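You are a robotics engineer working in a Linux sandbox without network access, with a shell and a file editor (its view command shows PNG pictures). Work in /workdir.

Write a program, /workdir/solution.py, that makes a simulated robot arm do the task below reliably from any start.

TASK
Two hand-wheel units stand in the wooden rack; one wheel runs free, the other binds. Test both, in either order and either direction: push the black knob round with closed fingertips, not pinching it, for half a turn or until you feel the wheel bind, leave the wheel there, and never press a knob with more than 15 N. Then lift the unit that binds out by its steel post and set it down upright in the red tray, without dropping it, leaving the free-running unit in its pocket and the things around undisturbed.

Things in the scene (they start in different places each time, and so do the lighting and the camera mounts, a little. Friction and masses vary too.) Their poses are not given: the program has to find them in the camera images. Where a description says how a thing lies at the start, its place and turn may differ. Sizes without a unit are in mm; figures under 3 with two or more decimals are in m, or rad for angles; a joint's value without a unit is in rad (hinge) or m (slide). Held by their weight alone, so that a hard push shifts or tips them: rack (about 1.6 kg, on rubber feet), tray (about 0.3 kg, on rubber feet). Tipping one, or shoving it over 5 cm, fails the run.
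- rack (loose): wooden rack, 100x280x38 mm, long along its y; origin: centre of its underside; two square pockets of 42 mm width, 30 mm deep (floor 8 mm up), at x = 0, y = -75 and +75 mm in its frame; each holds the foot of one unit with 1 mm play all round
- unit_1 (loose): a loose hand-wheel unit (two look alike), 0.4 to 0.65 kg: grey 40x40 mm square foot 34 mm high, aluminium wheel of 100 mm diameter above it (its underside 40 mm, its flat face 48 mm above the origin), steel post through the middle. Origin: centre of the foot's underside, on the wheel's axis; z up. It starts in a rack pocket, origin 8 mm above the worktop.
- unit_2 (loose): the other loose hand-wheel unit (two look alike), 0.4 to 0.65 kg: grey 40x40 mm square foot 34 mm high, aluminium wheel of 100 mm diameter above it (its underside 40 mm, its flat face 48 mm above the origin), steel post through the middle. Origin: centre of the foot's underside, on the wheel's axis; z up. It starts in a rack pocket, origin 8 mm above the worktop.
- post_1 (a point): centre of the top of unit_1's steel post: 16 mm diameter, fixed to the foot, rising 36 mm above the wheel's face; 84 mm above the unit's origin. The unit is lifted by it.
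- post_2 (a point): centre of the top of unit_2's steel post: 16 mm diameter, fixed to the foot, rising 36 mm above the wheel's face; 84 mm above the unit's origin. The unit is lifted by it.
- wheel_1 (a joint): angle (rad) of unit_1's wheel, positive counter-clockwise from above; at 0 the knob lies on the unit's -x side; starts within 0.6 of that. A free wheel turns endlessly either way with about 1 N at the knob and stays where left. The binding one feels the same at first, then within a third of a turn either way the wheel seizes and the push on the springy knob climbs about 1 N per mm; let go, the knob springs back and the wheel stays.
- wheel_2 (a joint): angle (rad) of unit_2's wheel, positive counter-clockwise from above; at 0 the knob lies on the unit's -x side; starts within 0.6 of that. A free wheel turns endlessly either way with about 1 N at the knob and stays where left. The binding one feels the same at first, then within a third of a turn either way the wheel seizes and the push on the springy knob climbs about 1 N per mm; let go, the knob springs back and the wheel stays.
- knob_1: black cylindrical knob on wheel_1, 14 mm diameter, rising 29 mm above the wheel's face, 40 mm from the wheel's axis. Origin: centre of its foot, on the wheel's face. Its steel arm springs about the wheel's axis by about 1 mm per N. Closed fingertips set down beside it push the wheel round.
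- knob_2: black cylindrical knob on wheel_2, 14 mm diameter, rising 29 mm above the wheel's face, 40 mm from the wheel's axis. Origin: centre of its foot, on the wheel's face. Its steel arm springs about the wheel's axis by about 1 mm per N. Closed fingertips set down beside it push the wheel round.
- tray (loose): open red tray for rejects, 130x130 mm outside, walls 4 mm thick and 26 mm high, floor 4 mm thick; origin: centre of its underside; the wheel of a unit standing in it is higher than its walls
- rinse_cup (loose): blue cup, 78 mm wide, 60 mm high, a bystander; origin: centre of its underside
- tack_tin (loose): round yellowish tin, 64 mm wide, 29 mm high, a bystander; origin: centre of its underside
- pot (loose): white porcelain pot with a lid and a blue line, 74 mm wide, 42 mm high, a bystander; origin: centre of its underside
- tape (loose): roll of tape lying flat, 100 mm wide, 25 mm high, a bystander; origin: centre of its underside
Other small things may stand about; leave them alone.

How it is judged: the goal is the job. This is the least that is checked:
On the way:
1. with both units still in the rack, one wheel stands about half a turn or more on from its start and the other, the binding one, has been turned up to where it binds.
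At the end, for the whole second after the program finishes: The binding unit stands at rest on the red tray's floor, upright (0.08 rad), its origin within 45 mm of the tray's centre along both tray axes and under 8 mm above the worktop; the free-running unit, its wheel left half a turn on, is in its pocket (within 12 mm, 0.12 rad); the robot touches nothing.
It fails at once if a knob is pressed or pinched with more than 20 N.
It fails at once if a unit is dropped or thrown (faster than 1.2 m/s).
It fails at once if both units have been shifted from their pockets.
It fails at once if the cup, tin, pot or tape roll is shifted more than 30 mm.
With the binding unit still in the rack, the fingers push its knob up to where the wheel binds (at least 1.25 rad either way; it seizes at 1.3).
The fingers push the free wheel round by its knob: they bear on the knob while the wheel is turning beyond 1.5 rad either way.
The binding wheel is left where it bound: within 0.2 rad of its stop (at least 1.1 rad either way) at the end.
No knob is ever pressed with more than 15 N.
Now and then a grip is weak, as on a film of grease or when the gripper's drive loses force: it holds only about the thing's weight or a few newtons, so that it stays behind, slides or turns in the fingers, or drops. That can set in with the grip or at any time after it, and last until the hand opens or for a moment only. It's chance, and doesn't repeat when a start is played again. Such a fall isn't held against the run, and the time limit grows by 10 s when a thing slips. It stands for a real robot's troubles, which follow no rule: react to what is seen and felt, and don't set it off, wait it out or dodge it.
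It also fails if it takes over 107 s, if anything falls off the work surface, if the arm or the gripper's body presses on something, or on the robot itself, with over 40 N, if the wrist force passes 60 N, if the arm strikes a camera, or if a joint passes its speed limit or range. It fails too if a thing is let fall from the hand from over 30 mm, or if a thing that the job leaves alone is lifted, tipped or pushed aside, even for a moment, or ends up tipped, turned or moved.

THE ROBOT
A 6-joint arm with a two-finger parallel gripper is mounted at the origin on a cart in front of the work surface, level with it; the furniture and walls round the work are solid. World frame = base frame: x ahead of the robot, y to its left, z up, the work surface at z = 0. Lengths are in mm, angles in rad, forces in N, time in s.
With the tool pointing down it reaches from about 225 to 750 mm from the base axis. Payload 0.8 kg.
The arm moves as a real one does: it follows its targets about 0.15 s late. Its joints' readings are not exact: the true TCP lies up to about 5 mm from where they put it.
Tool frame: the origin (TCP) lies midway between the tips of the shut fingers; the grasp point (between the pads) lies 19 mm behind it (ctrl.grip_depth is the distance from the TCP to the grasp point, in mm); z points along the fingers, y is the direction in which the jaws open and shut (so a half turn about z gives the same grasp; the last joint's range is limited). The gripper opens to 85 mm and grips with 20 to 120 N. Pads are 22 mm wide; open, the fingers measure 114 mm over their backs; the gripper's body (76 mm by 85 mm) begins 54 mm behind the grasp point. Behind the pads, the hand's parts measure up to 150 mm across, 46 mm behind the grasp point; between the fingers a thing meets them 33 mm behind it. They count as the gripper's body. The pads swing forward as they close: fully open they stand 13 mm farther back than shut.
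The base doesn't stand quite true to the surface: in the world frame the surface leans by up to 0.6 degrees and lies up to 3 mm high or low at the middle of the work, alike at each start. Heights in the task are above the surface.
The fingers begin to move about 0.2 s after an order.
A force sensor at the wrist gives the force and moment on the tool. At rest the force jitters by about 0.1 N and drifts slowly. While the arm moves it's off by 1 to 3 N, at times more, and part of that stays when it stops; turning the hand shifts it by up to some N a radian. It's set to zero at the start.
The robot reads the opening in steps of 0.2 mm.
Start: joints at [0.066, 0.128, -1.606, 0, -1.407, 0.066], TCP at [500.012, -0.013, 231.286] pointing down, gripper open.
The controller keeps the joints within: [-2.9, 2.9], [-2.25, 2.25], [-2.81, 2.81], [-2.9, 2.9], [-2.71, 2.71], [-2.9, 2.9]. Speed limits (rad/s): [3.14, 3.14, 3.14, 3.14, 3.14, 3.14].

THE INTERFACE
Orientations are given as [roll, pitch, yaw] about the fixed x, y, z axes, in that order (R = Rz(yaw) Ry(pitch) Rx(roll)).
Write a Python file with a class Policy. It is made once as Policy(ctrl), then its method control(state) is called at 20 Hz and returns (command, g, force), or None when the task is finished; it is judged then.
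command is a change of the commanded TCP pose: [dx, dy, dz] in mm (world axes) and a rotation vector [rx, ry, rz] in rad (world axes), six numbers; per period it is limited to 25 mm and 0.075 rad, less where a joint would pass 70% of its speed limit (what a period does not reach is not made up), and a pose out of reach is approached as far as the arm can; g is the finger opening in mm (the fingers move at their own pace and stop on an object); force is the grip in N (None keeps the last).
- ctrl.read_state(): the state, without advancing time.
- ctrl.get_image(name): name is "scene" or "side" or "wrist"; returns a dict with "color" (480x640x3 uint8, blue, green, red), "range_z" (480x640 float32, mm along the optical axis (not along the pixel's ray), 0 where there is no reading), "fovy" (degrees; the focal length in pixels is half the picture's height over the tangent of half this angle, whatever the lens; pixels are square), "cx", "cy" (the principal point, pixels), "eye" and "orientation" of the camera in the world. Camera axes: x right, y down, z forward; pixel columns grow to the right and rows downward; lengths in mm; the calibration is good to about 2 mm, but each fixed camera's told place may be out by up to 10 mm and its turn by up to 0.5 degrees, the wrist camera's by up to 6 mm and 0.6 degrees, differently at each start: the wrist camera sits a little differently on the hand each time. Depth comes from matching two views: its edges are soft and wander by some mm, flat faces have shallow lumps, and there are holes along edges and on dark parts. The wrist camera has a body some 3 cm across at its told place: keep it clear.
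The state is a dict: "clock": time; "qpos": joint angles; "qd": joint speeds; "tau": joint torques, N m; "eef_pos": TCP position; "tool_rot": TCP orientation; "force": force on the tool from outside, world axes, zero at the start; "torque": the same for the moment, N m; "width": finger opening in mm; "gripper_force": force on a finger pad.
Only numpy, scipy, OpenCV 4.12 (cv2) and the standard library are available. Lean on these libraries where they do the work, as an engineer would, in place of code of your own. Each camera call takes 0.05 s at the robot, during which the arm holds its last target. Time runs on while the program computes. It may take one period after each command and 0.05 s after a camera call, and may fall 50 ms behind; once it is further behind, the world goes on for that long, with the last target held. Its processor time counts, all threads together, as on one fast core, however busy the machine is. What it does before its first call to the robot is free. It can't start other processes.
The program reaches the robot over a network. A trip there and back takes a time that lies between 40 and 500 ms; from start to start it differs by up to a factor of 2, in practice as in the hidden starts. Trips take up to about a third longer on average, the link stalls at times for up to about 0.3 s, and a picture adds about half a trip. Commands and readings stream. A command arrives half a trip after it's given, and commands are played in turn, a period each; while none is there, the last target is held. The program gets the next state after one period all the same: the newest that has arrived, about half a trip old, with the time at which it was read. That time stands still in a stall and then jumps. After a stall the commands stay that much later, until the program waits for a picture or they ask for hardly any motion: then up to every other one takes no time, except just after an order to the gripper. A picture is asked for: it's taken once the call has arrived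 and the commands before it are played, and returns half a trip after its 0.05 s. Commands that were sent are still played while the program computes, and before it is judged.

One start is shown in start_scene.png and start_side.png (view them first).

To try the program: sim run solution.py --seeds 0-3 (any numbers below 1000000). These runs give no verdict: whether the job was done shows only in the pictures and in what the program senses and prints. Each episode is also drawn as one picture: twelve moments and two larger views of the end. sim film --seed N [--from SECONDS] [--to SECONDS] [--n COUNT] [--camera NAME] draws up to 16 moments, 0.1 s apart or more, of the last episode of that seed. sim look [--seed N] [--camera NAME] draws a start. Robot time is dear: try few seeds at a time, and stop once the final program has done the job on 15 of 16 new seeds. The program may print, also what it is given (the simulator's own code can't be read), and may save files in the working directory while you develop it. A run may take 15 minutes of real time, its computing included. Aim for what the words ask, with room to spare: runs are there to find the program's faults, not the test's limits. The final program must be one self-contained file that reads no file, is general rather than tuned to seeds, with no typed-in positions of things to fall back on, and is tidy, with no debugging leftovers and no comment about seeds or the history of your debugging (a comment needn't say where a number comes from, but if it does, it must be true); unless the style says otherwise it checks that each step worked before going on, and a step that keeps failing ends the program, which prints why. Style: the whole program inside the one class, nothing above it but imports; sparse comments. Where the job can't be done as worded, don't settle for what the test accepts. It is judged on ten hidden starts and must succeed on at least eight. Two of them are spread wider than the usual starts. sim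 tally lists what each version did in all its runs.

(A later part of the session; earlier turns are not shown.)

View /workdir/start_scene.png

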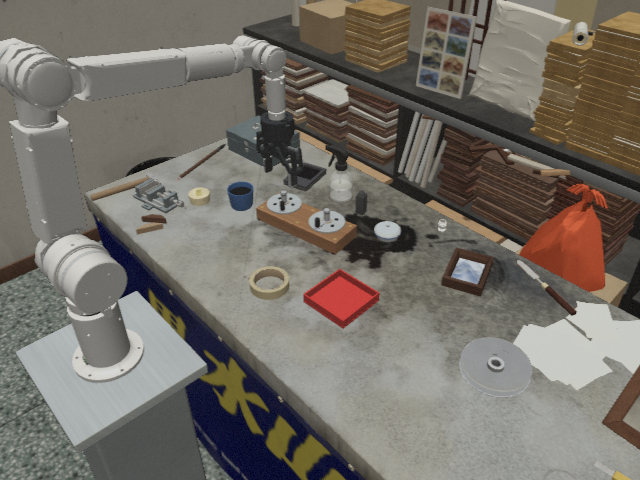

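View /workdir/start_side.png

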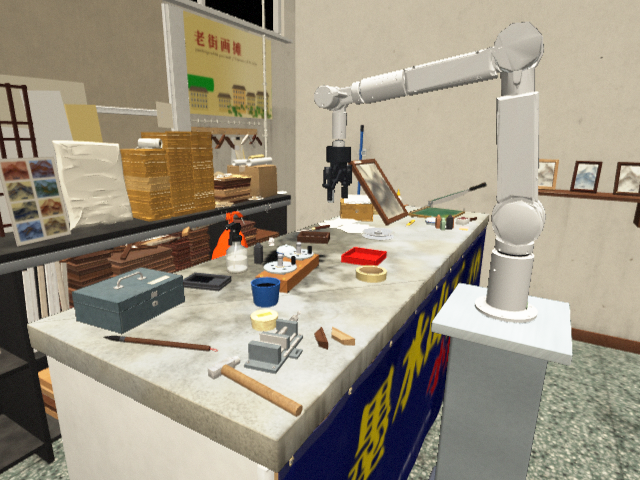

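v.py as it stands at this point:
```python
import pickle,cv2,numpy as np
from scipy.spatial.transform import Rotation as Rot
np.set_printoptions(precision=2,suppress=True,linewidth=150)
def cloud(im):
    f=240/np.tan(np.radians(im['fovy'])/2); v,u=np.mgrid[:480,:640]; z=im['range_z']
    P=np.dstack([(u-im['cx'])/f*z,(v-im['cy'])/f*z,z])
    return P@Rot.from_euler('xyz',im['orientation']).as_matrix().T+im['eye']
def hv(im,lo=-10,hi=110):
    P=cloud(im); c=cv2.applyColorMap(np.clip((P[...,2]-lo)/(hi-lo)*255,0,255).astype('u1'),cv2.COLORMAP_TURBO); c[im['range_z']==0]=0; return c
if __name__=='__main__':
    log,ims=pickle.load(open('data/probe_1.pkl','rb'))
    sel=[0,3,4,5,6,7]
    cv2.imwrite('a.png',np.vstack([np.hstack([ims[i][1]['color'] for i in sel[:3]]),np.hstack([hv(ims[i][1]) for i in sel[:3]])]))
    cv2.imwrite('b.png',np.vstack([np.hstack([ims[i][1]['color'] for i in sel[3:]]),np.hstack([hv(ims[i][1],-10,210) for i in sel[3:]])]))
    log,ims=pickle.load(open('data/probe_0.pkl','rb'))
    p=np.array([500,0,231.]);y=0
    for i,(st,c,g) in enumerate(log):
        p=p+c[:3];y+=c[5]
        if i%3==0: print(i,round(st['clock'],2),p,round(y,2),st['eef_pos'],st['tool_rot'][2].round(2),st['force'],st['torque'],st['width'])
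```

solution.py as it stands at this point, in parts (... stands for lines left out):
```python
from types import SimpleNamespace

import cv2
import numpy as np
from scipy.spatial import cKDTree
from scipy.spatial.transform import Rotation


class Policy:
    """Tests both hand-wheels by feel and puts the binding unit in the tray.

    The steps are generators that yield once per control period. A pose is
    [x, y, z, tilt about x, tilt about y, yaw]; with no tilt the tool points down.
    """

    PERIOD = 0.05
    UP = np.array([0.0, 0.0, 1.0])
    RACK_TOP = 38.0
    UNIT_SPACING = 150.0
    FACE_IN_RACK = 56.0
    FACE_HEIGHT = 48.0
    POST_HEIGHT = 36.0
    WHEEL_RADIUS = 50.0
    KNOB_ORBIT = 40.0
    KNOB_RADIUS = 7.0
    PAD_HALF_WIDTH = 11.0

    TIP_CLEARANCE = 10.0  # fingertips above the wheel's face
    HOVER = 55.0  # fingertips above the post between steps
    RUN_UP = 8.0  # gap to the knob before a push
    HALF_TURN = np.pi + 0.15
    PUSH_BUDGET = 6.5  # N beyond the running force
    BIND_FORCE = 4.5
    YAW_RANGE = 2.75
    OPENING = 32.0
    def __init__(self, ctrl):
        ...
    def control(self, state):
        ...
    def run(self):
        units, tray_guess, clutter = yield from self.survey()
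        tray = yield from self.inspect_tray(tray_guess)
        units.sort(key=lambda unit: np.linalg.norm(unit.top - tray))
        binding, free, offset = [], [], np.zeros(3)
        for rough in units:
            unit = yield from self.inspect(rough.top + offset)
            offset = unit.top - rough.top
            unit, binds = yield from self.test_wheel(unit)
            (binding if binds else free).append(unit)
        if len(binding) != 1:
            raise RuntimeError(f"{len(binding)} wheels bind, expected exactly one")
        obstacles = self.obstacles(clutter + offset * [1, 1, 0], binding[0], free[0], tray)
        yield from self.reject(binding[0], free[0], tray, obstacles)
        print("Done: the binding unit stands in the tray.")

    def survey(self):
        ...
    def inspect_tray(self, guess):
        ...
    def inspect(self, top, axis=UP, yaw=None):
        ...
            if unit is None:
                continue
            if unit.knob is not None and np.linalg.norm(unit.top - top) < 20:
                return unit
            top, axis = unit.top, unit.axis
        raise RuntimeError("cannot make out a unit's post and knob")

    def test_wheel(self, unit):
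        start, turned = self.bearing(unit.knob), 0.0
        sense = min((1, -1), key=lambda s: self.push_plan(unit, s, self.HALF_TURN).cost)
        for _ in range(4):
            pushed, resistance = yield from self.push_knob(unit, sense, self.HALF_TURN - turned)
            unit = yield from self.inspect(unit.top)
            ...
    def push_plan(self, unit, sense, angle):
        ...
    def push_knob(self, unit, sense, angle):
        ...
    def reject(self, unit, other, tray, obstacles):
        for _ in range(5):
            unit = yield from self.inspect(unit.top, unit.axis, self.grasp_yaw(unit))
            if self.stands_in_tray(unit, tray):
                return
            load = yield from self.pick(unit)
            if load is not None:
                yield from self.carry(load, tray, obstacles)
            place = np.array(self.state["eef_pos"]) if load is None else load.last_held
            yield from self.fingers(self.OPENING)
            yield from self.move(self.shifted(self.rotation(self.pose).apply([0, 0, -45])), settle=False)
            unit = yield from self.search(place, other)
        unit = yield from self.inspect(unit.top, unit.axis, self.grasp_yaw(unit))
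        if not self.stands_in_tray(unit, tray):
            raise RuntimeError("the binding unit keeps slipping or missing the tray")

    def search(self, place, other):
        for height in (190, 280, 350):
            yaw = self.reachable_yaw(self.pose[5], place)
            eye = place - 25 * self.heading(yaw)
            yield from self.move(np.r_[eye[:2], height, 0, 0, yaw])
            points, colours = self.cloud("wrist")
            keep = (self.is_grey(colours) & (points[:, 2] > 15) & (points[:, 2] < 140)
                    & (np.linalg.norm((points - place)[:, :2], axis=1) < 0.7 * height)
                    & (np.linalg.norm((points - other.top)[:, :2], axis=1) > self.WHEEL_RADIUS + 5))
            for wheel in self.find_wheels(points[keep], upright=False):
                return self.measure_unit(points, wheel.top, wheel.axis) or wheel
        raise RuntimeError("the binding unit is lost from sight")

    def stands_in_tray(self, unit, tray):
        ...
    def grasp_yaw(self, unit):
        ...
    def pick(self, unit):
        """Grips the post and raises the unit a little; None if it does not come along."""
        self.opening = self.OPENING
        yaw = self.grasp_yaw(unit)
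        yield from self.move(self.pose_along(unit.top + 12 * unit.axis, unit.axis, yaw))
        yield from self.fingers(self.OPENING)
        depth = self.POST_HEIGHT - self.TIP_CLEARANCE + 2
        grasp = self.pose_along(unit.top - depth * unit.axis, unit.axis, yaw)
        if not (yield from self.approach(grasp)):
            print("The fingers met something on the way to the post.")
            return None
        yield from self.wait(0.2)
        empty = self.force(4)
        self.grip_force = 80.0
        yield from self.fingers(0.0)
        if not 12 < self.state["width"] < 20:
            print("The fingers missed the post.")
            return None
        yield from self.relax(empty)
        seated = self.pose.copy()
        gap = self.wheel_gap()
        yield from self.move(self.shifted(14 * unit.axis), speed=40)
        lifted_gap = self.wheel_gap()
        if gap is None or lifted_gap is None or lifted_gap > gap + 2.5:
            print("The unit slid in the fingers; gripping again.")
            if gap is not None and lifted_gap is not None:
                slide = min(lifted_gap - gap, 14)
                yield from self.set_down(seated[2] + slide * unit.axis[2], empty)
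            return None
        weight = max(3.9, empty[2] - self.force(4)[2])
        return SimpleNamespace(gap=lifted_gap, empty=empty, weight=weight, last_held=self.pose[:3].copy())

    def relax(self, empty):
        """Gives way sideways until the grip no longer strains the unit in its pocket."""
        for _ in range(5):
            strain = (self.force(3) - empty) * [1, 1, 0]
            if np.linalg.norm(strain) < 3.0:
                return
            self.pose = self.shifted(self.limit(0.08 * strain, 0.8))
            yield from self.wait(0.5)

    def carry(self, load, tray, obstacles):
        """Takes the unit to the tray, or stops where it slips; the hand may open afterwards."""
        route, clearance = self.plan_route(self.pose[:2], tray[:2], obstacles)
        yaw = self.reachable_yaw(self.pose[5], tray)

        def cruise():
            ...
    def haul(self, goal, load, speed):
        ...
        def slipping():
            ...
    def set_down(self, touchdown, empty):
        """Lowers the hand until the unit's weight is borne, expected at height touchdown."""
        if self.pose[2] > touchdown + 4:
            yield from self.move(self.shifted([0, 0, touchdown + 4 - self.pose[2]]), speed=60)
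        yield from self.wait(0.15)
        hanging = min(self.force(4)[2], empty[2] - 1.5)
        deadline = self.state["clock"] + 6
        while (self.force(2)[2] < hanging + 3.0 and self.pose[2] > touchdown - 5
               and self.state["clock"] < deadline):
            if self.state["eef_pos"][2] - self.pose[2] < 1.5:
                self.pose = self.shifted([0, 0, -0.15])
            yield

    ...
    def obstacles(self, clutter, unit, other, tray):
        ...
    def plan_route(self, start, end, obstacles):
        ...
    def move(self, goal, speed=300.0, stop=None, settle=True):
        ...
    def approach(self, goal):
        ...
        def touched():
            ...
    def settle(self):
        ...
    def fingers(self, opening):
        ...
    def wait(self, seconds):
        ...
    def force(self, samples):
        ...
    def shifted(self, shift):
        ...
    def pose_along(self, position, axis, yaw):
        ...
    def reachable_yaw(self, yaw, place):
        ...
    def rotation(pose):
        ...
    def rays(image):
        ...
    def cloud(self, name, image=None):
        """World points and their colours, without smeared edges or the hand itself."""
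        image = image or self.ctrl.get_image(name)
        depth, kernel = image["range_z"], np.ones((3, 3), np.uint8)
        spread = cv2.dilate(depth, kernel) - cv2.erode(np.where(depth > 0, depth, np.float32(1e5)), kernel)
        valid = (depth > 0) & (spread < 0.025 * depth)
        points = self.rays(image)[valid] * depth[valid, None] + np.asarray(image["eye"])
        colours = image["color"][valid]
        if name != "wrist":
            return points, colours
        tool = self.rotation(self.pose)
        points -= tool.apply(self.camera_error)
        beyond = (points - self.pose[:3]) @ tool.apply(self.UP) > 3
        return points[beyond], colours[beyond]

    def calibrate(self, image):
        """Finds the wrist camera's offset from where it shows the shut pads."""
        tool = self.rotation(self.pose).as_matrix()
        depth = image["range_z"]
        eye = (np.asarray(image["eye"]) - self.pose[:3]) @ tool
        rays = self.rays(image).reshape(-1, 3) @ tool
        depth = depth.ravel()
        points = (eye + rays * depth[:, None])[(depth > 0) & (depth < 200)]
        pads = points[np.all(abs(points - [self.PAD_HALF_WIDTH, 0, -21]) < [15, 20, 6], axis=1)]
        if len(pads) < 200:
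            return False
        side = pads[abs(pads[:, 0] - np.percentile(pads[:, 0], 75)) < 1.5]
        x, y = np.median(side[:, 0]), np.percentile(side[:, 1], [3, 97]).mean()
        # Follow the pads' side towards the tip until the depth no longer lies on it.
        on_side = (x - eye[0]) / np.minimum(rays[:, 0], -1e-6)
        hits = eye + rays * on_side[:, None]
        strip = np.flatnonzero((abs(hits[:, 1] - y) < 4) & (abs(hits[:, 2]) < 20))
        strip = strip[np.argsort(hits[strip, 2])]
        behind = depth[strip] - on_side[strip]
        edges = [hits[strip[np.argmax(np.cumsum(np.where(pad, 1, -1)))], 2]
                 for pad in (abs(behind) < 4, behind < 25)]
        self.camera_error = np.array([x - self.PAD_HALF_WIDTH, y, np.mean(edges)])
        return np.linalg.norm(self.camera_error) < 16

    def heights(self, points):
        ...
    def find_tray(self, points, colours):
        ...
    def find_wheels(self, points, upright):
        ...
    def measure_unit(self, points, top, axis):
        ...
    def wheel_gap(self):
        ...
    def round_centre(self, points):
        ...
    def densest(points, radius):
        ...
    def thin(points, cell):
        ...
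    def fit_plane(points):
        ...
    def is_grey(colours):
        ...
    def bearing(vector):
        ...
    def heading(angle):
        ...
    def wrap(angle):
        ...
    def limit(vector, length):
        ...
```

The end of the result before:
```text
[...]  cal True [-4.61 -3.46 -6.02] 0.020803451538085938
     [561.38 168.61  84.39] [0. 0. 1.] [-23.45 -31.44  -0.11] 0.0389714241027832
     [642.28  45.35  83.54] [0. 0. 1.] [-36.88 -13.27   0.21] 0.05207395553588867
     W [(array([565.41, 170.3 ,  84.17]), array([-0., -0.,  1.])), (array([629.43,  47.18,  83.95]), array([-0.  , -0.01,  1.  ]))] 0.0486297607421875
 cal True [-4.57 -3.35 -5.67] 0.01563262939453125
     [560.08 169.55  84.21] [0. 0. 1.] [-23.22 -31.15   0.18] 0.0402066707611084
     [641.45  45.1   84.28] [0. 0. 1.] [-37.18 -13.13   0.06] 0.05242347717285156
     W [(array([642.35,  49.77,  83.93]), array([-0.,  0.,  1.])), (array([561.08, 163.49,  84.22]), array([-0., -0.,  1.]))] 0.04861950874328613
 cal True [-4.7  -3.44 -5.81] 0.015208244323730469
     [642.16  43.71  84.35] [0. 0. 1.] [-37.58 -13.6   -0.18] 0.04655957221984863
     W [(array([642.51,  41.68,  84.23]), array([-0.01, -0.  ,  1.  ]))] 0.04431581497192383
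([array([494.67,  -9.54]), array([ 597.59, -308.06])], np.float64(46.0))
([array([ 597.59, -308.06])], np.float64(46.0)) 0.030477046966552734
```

```bash
cd /workdir; cat > mk.py <<'E'
import sys
src=open('solution.py').read().replace('class Policy:','class Base:')
log='''
import pickle
class Tap:
    def __init__(s,c,p): s.c=c; s.p=p; s.grip_depth=c.grip_depth
    def read_state(s): return s.c.read_state()
    def get_image(s,n):
        im=s.c.get_image(n); s.p.ims.append((n,im,s.p.pose.copy(),s.p.state['clock'])); return im
class Logged(Base):
    def __init__(s,c):
        s.ims=[];s.log=[];super().__init__(Tap(c,s))
    def control(s,st):
        try: r=super().control(st)
        except Exception:
            import traceback; traceback.print_exc(file=__import__('sys').stdout); r=None
        g=s.script;names=[]
        while g is not None and hasattr(g,'gi_code'): names.append(g.gi_code.co_name); g=g.gi_yieldfrom
        s.log.append((st,s.pose.copy(),'/'.join(names[1:])))
        if r is None:
            import os; n=len(os.listdir('data')); pickle.dump((s.log,s.ims,s.camera_error),open(f'data/run_{n}.pkl','wb')); print('log',n,'cam',s.camera_error.round(1))
        return r
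'''
extra=open(sys.argv[1]).read() if len(sys.argv)>1 else 'class Policy(Logged): pass\n'
open('dev.py','w').write(src+log+extra)
E
cat > touch.txt <<'E'
class Policy(Logged):
    def run(s):
        units, tg, cl = yield from s.survey()
        tray = yield from s.inspect_tray(tg)
        u = yield from s.inspect(units[0].top)
        print(tray,u.top,s.camera_error)
        yield from s.move(np.r_[u.top+[0,0,11],0,0,0])
        f0=s.force(3)
        while s.force(1)[2]-f0[2]<6 and s.pose[2]>u.top[2]-5:
            if s.state['eef_pos'][2]-s.pose[2]<1.0: s.pose=s.shifted([0,0,-.12])
            yield
            if s.force(1)[2]-f0[2]>1.2: print(s.pose[2].round(2),s.state['eef_pos'][2].round(2),(s.force(1)-f0).round(1))
        yield from s.wait(.8)
        print(s.pose[2],s.state['eef_pos'][2],s.force(3)-f0)
        yield from s.move(s.shifted([0,0,20]))
E
python3 mk.py touch.txt; sim run dev.py --seeds 2
```

```text
seed 2: ran (12.78 s)
  peaks (forces smoothed over 0.04 s; joint_speed as a share of its limit): {'wrist_N': 6.44, 'joint_speed': 0.18}
  printed:
    [ 550.95025635 -216.84072876   -4.6776949 ] [559.86825906 -16.50828439  83.81661316] [-6.62929867  1.1344255  -3.84482687]
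    87.26 88.35 [-0.3  0.2  1.6]
    87.26 88.35 [-0.4 -0.1  2.2]
    87.26 88.32 [-1.   0.2  3. ]
    87.26 88.34 [-1.2  0.5  3.5]
    87.26 88.3 [-1.7  0.4  5. ]
    87.26 88.28 [-1.6  0.3  5.6]
    87.26 88.29 [-1.8  0.2  5.8]
    87.26 88.32 [-1.8  0.6  5.9]
    87.26 88.31 [-1.8  0.4  5.8]
    87.26 88.31 [-1.8  0.4  5.8]
    87.26 88.29 [-1.6  0.4  6.2]
    87.25661316166195 88.31961896357721 [-1.77224698  0.3959165   5.99371282]
    log 3 cam [-6.6  1.1 -3.8]
seed 2 drawn, picture: /workdir/pics/film_4_2.png
1 run
```

```bash
cd /workdir; python3 - <<'E'
s=open('touch.txt').read()
s=s.replace("            if s.force(1)[2]-f0[2]>1.2: print(s.pose[2].round(2),s.state['eef_pos'][2].round(2),(s.force(1)-f0).round(1))\n","").replace("<6 and","<2.5 and").replace("[0,0,11]","[0,0,8]")
s=s.replace("        yield from s.move(s.shifted([0,0,20]))","        s.ctrl.get_image('wrist')\n        yield from s.move(s.shifted([0,0,20]))")
open('touch.txt','w').write(s)
E
python3 mk.py touch.txt; sim run dev.py --seeds 1; sim run dev.py --seeds 7
cat > t.py <<'E'
from v import *
o=[]
for k in (4,5):
    log,ims,ce=pickle.load(open(f'data/run_{k}.pkl','rb')); n,im,pose,t=ims[-1]
    o.append(cv2.resize(im['color'][200:440,160:440],None,fx=3,fy=3))
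    R=Rot.from_euler('xyz',[np.pi,0,0]).as_matrix();T=(cloud(im)-pose[:3])@R-ce;T=T[im['range_z']>0]
    r=np.hypot(T[:,0],T[:,1]);print(np.median(T[(r>20)&(r<40)&(T[:,2]>20),2]))
cv2.imwrite('a.png',np.hstack(o))
E
python3 t.py
```

View /workdir/a.png

```text
seed 1: ran (13.01 s)
  peaks (forces smoothed over 0.04 s; joint_speed as a share of its limit): {'wrist_N': 6.26, 'joint_speed': 0.2}
  printed:
    [ 589.4987793  -313.67327881   -6.91207107] [562.13941845 170.46534114  84.12354094] [-4.65954742 -3.64959967 -6.20141646]
    88.64354093610807 89.62478714821512 [-2.28781132 -0.6247122   6.23488992]
    log 4 cam [-4.7 -3.6 -6.2]
seed 1 drawn, picture: /workdir/pics/film_5_1.png
1 run
seed 7: ran (12.73 s)
  peaks (forces smoothed over 0.04 s; joint_speed as a share of its limit): {'wrist_N': 6.11, 'joint_speed': 0.19}
  printed:
    [ 458.56362915 -202.18389893   -5.37312585] [651.77141255 156.35969419  84.54080002] [-2.609716   -1.41215545 -5.78853833]
    88.58080002083433 89.67144274108459 [-1.72607689 -0.55823557  5.36035529]
    log 5 cam [-2.6 -1.4 -5.8]
seed 7 drawn, picture: /workdir/pics/film_6_7.png
1 run
40.78138575139266
40.23996637638177
```

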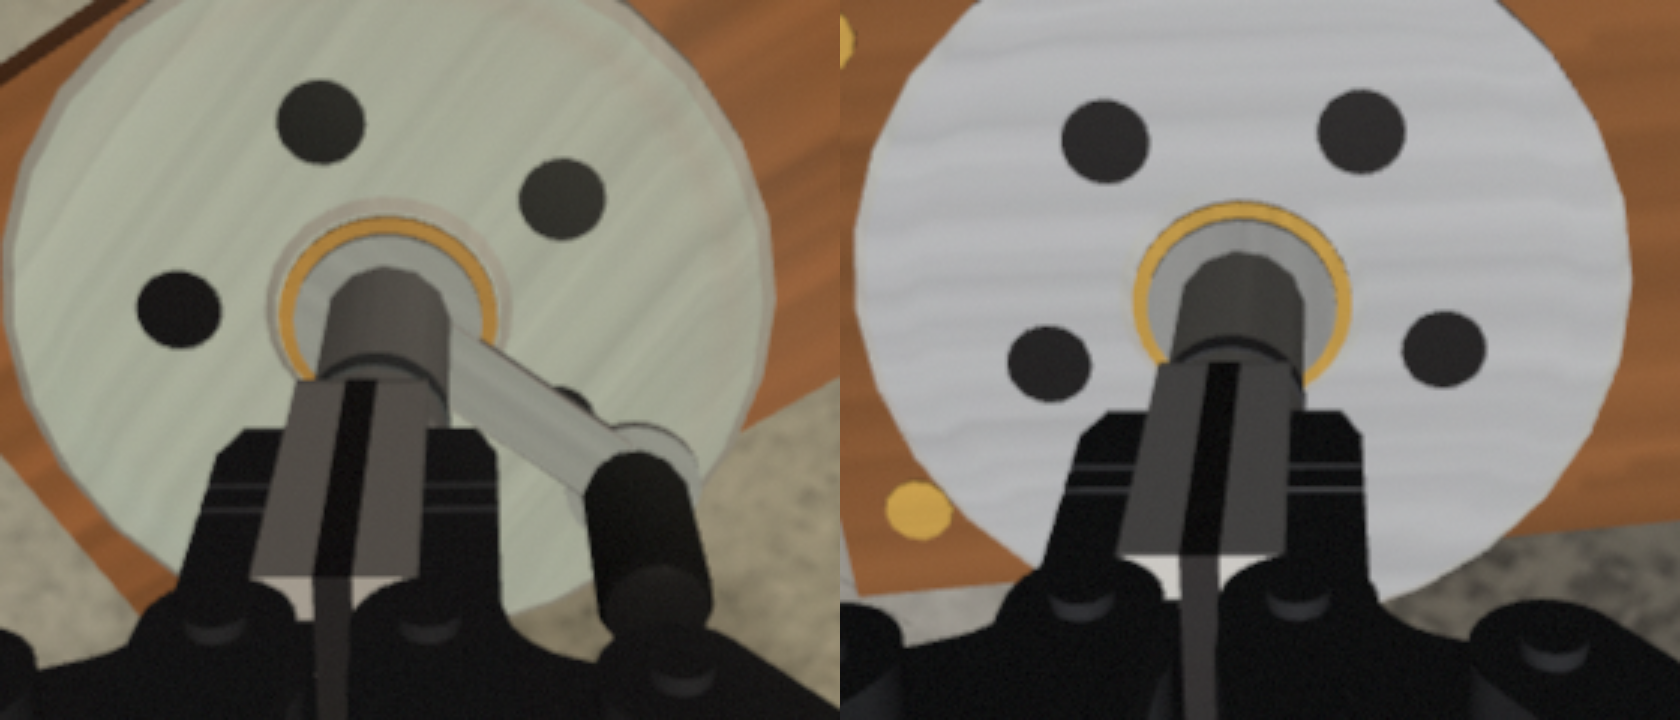

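```bash
cd /workdir; python3 - <<'E'
s=open('solution.py').read()
s=s.replace("    PAD_HALF_WIDTH = 11.0\n","    PAD_HALF_WIDTH = 11.0\n    PAD_SETBACK = 5.2  # the fingers touch this far beyond the pads' visible edge\n")
s=s.replace("y, np.mean(edges)])","y, np.mean(edges) + self.PAD_SETBACK])")
s=s.replace("tool.apply(self.UP) > 3","tool.apply(self.UP) > 0")
open('solution.py','w').write(s)
E
python3 mk.py; sim run dev.py --seeds 1-2
```

```text
seed 1: ran (66.87 s, 0.11 s of it while the program computed)
  peaks (forces smoothed over 0.04 s; joint_speed as a share of its limit): {'wrist_N': 8.6, 'joint_speed': 0.42}
  printed:
    Wheel at [643.  44.]: turned 1.56 rad, resistance 5.8 N
    Wheel at [560. 170.]: turned 3.25 rad, resistance 0.4 N
    Done: the binding unit stands in the tray.
    log 7 cam [-4.7 -3.6 -1. ]
seed 2: ran (59.27 s, 0.12 s of it while the program computed)
  peaks (forces smoothed over 0.04 s; joint_speed as a share of its limit): {'wrist_N': 10.04, 'joint_speed': 0.42}
  printed:
    Wheel at [560. -16.]: turned 1.25 rad, resistance 5.9 N
    Wheel at [584. 131.]: turned 3.27 rad, resistance 0.6 N
    Done: the binding unit stands in the tray.
    log 6 cam [-6.6  1.1  1.4]
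seed 1 drawn, picture: /workdir/pics/film_8_1.png
seed 2 drawn, picture: /workdir/pics/film_8_2.png
2 run
```

View /workdir/pics/film_8_1.png

```bash
cd /workdir; cat > pl.py <<'E'
from v import *
import sys,itertools
rows=[]
for k in sys.argv[1:]:
    log,ims,ce=pickle.load(open(f'data/run_{k}.pkl','rb'))
    t=np.array([l[0]['clock'] for l in log]);F=np.array([l[0]['force'] for l in log]);gf=np.array([l[0]['gripper_force'] for l in log])
    W=1900;H=380;I=np.full((H,W,3),255,'u1');X=lambda t:(t/t_end*(W-40)+30);t_end=t[-1]
    for f in range(-12,13,2): y=int(H/2-f*14);cv2.line(I,(30,y),(W,y),(225,)*3);cv2.putText(I,str(f),(0,y+4),0,.4,(0,0,0))
    for v,c in((F[:,0],(0,0,255)),(F[:,1],(0,160,0)),(F[:,2],(255,0,0)),(np.hypot(F[:,0],F[:,1]),(0,0,0)),(gf/10,(200,0,200))):
        cv2.polylines(I,[np.c_[X(t),H/2-v*14].astype('i4')],False,c)
    j=0;s=''
    for n,g in itertools.groupby(range(len(log)),lambda i:'/'.join([x for x in log[i][2].split('/') if x not in('settle','reject','test_wheel','wait')][:2])):
        g=list(g);x=int(X(t[g[0]]));cv2.line(I,(x,0),(x,H),(200,200,150));cv2.putText(I,n,(x,H-8-12*(j%5)),0,.36,(0,0,0));j+=1;s+=f'{n}@{t[g[0]]:.1f} '
    print(k,s);rows.append(I)
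cv2.imwrite('a.png',np.vstack(rows))
E
python3 pl.py 6 7
```

View /workdir/a.png

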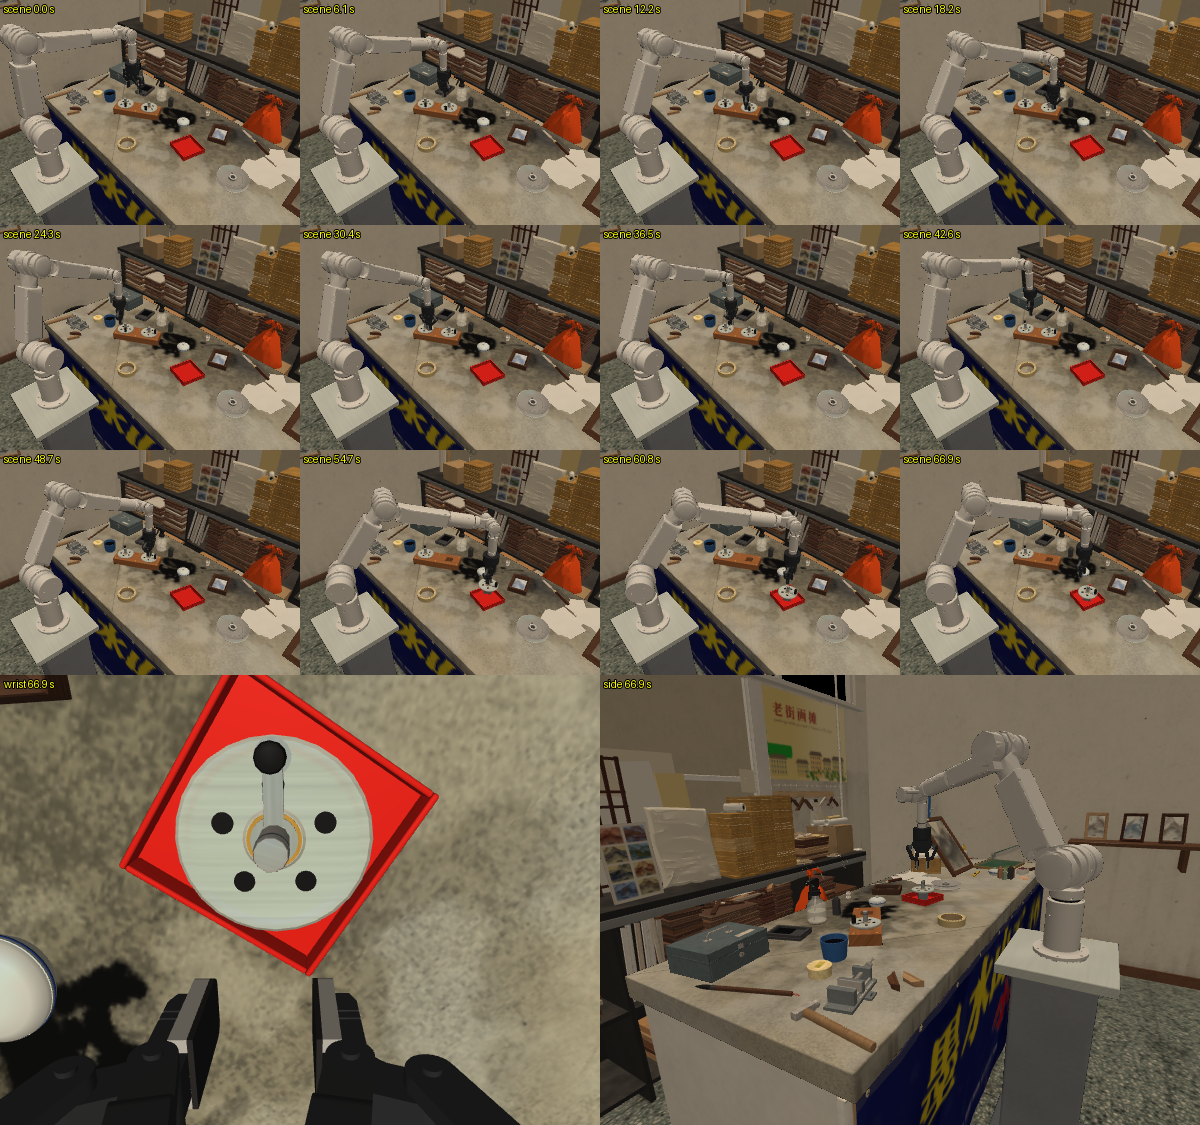

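```text
6 inspect_tray/move@0.0 inspect/move@2.0 push_knob/move@3.9 push_knob/approach@6.3 push_knob@7.8 push_knob/move@15.6 inspect/move@16.0 push_knob/move@18.8 push_knob/approach@21.2 push_knob@22.7 push_knob/move@37.5 inspect/move@38.0 pick/move@40.5 pick/approach@41.6 pick@43.1 pick/fingers@43.3 pick/move@44.3 carry/haul@45.5 carry/set_down@49.6 fingers@53.8 move@54.3 search/move@54.7 inspect/move@56.1 @57.5 
7 inspect_tray/move@0.0 inspect/move@2.1 push_knob/move@5.0 push_knob/approach@7.4 push_knob@9.1 push_knob/move@18.6 inspect/move@19.0 push_knob/move@21.8 push_knob/approach@23.9 push_knob@25.6 push_knob/move@41.2 inspect/move@41.7 pick/move@44.4 pick/approach@45.9 pick@47.5 pick/fingers@47.7 pick/move@48.6 carry/haul@50.0 carry/set_down@54.7 fingers@59.1 move@59.8 search/move@60.2 inspect/move@61.3 @65.0
```

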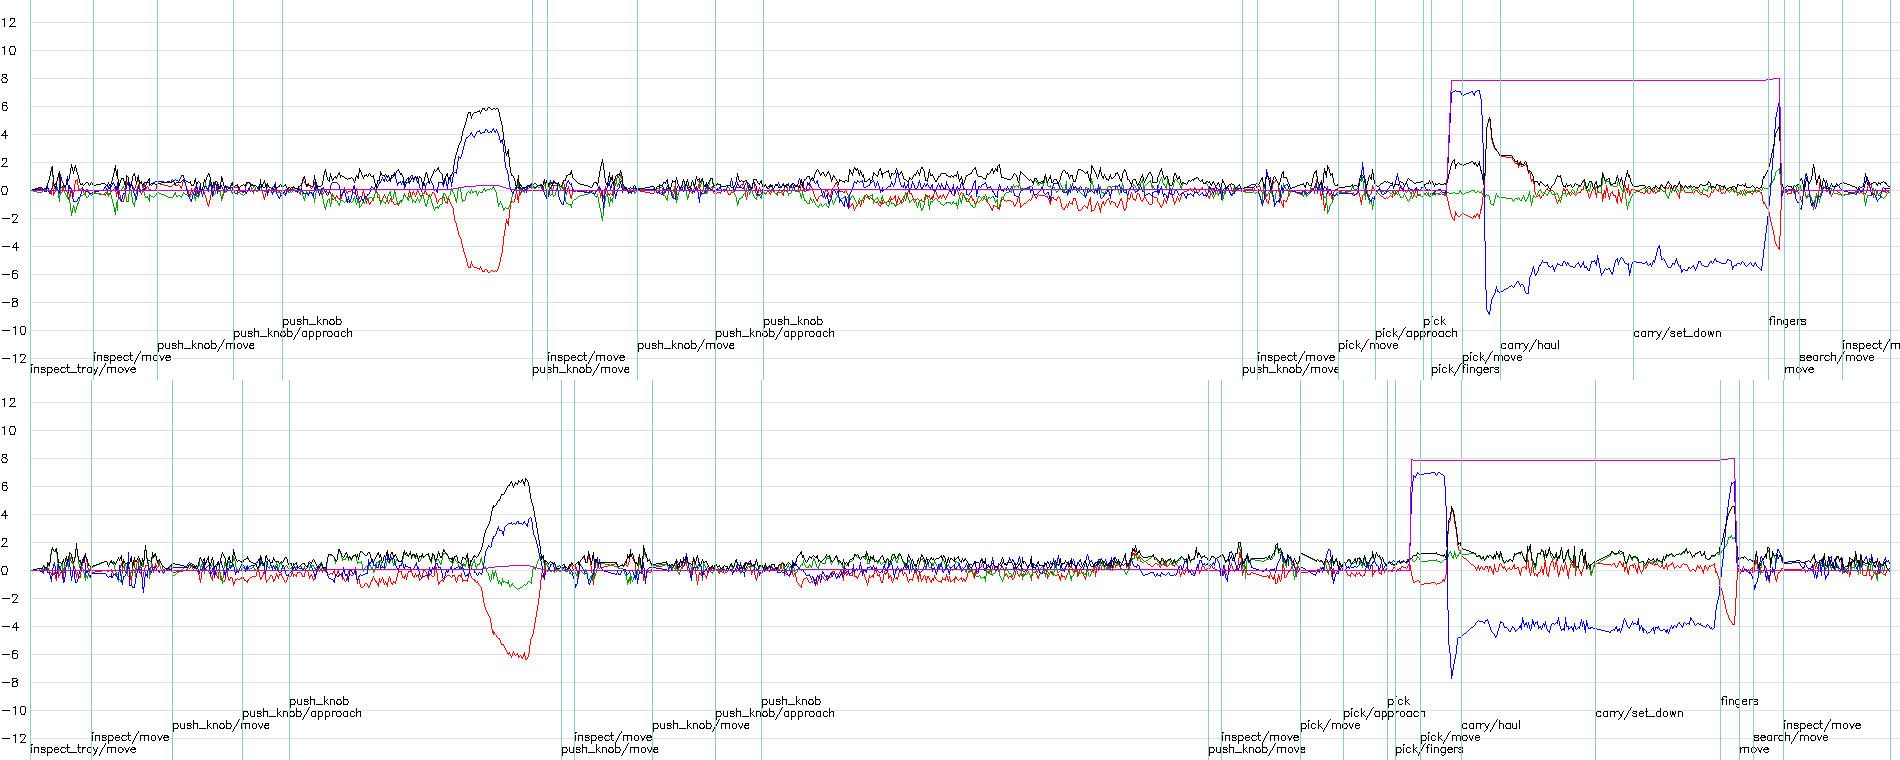

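```bash
cd /workdir; python3 - <<'E'
s=open('solution.py').read()
a=s.index("        for _ in range(5):\n            unit = yield from self.inspect(unit.top, unit.axis");b=s.index("    def search(")
s=s[:a]+'''        for _ in range(5):
            unit = yield from self.inspect(unit.top, unit.axis, self.grasp_yaw(unit))
            load = yield from self.pick(unit)
            if load is not None:
                yield from self.carry(load, tray, obstacles)
            place = np.array(self.state["eef_pos"]) if load is None else load.last_held
            yield from self.fingers(self.OPENING)
            yield from self.move(self.shifted(self.rotation(self.pose).apply([0, 0, -45])), settle=False)
            unit = yield from self.search(place, other)
            if self.stands_in_tray(unit, tray):
                return
        raise RuntimeError("the binding unit keeps slipping or missing the tray")

'''+s[b:]
s=s.replace("weight = max(3.9, empty[2] - self.force(4)[2])","weight = np.clip(empty[2] - self.force(4)[2], 3.9, 6.4)")
s=s.replace("touchdown + 4","touchdown + 3")
open('solution.py','w').write(s)
E
python3 mk.py; sim run dev.py --seeds 10-17
```

```text
seed 10: ran (55.58 s, 0.09 s of it while the program computed)
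  peaks (forces smoothed over 0.04 s; joint_speed as a share of its limit): {'wrist_N': 8.12, 'joint_speed': 0.41}
  printed:
    Wheel at [ 578. -104.]: turned 0.94 rad, resistance 6.4 N
    Wheel at [598.  46.]: turned 3.26 rad, resistance 0.9 N
    Done: the binding unit stands in the tray.
    log 8 cam [-5.7 -3.3  2.4]
seed 11: ran (69.23 s, 0.14 s of it while the program computed)
  peaks (forces smoothed over 0.04 s; joint_speed as a share of its limit): {'wrist_N': 10.13, 'joint_speed': 0.42}
  printed:
    Wheel at [539.  35.]: turned 3.30 rad, resistance 1.6 N
    Wheel at [526. 183.]: turned 1.77 rad, resistance 6.4 N
    Done: the binding unit stands in the tray.
    log 11 cam [-6.7  1.8  0.9]
seed 12: ran (58.4 s, 0.09 s of it while the program computed)
  peaks (forces smoothed over 0.04 s; joint_speed as a share of its limit): {'wrist_N': 8.6, 'joint_speed': 0.41}
  printed:
    Wheel at [607.   2.]: turned 1.24 rad, resistance 6.1 N
    Wheel at [601. 151.]: turned 3.28 rad, resistance 0.7 N
    Done: the binding unit stands in the tray.
    log 9 cam [-0.  -0.5 -3. ]
seed 13: ran (61.81 s, 0.12 s of it while the program computed)
  peaks (forces smoothed over 0.04 s; joint_speed as a share of its limit): {'wrist_N': 9.35, 'joint_speed': 0.42}
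  printed:
    Wheel at [513.  -6.]: turned 0.94 rad, resistance 6.1 N
    Wheel at [492. 145.]: turned 3.24 rad, resistance 0.7 N
    Done: the binding unit stands in the tray.
    log 10 cam [-2.   2.9 -2. ]
seed 14: ran (60.8 s, 0.1 s of it while the program computed)
  peaks (forces smoothed over 0.04 s; joint_speed as a share of its limit): {'wrist_N': 9.15, 'joint_speed': 0.43}
  printed:
    Wheel at [ 497. -148.]: turned 3.28 rad, resistance 0.8 N
    Wheel at [534.  -1.]: turned 1.21 rad, resistance 6.8 N
    Done: the binding unit stands in the tray.
    log 14 cam [-4.6  1.8 -0.4]
seed 15: ran (58.18 s, 0.09 s of it while the program computed)
  peaks (forces smoothed over 0.04 s; joint_speed as a share of its limit): {'wrist_N': 9.03, 'joint_speed': 0.46}
  printed:
    Wheel at [461.  -1.]: turned 3.27 rad, resistance 1.5 N
    Wheel at [502. 144.]: turned 0.75 rad, resistance 6.1 N
    Done: the binding unit stands in the tray.
    log 13 cam [-1.1 -5.2 -3.9]
seed 16: ran (55.17 s, 0.1 s of it while the program computed)
  peaks (forces smoothed over 0.04 s; joint_speed as a share of its limit): {'wrist_N': 9.65, 'joint_speed': 0.41}
  printed:
    Wheel at [475. -20.]: turned 0.79 rad, resistance 5.8 N
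    Wheel at [455. 131.]: turned 3.24 rad, resistance 0.9 N
    Done: the binding unit stands in the tray.
    log 12 cam [-5.4 -0.7 -4. ]
seed 17: ran (61.13 s, 0.09 s of it while the program computed)
  peaks (forces smoothed over 0.04 s; joint_speed as a share of its limit): {'wrist_N': 10.58, 'joint_speed': 0.42}
  printed:
    Wheel at [627. -79.]: turned 3.24 rad, resistance 0.5 N
    Wheel at [610.  69.]: turned 1.74 rad, resistance 6.4 N
    Done: the binding unit stands in the tray.
    log 15 cam [ 1.8 -0.7 -3.4]
seed 10 drawn, picture: /workdir/pics/film_16_10.png
seed 11 drawn, picture: /workdir/pics/film_16_11.png
seed 12 drawn, picture: /workdir/pics/film_16_12.png
seed 13 drawn, picture: /workdir/pics/film_16_13.png
seed 14 drawn, picture: /workdir/pics/film_16_14.png
seed 15 drawn, picture: /workdir/pics/film_16_15.png
seed 16 drawn, picture: /workdir/pics/film_16_16.png
seed 17 drawn, picture: /workdir/pics/film_16_17.png
8 run
```

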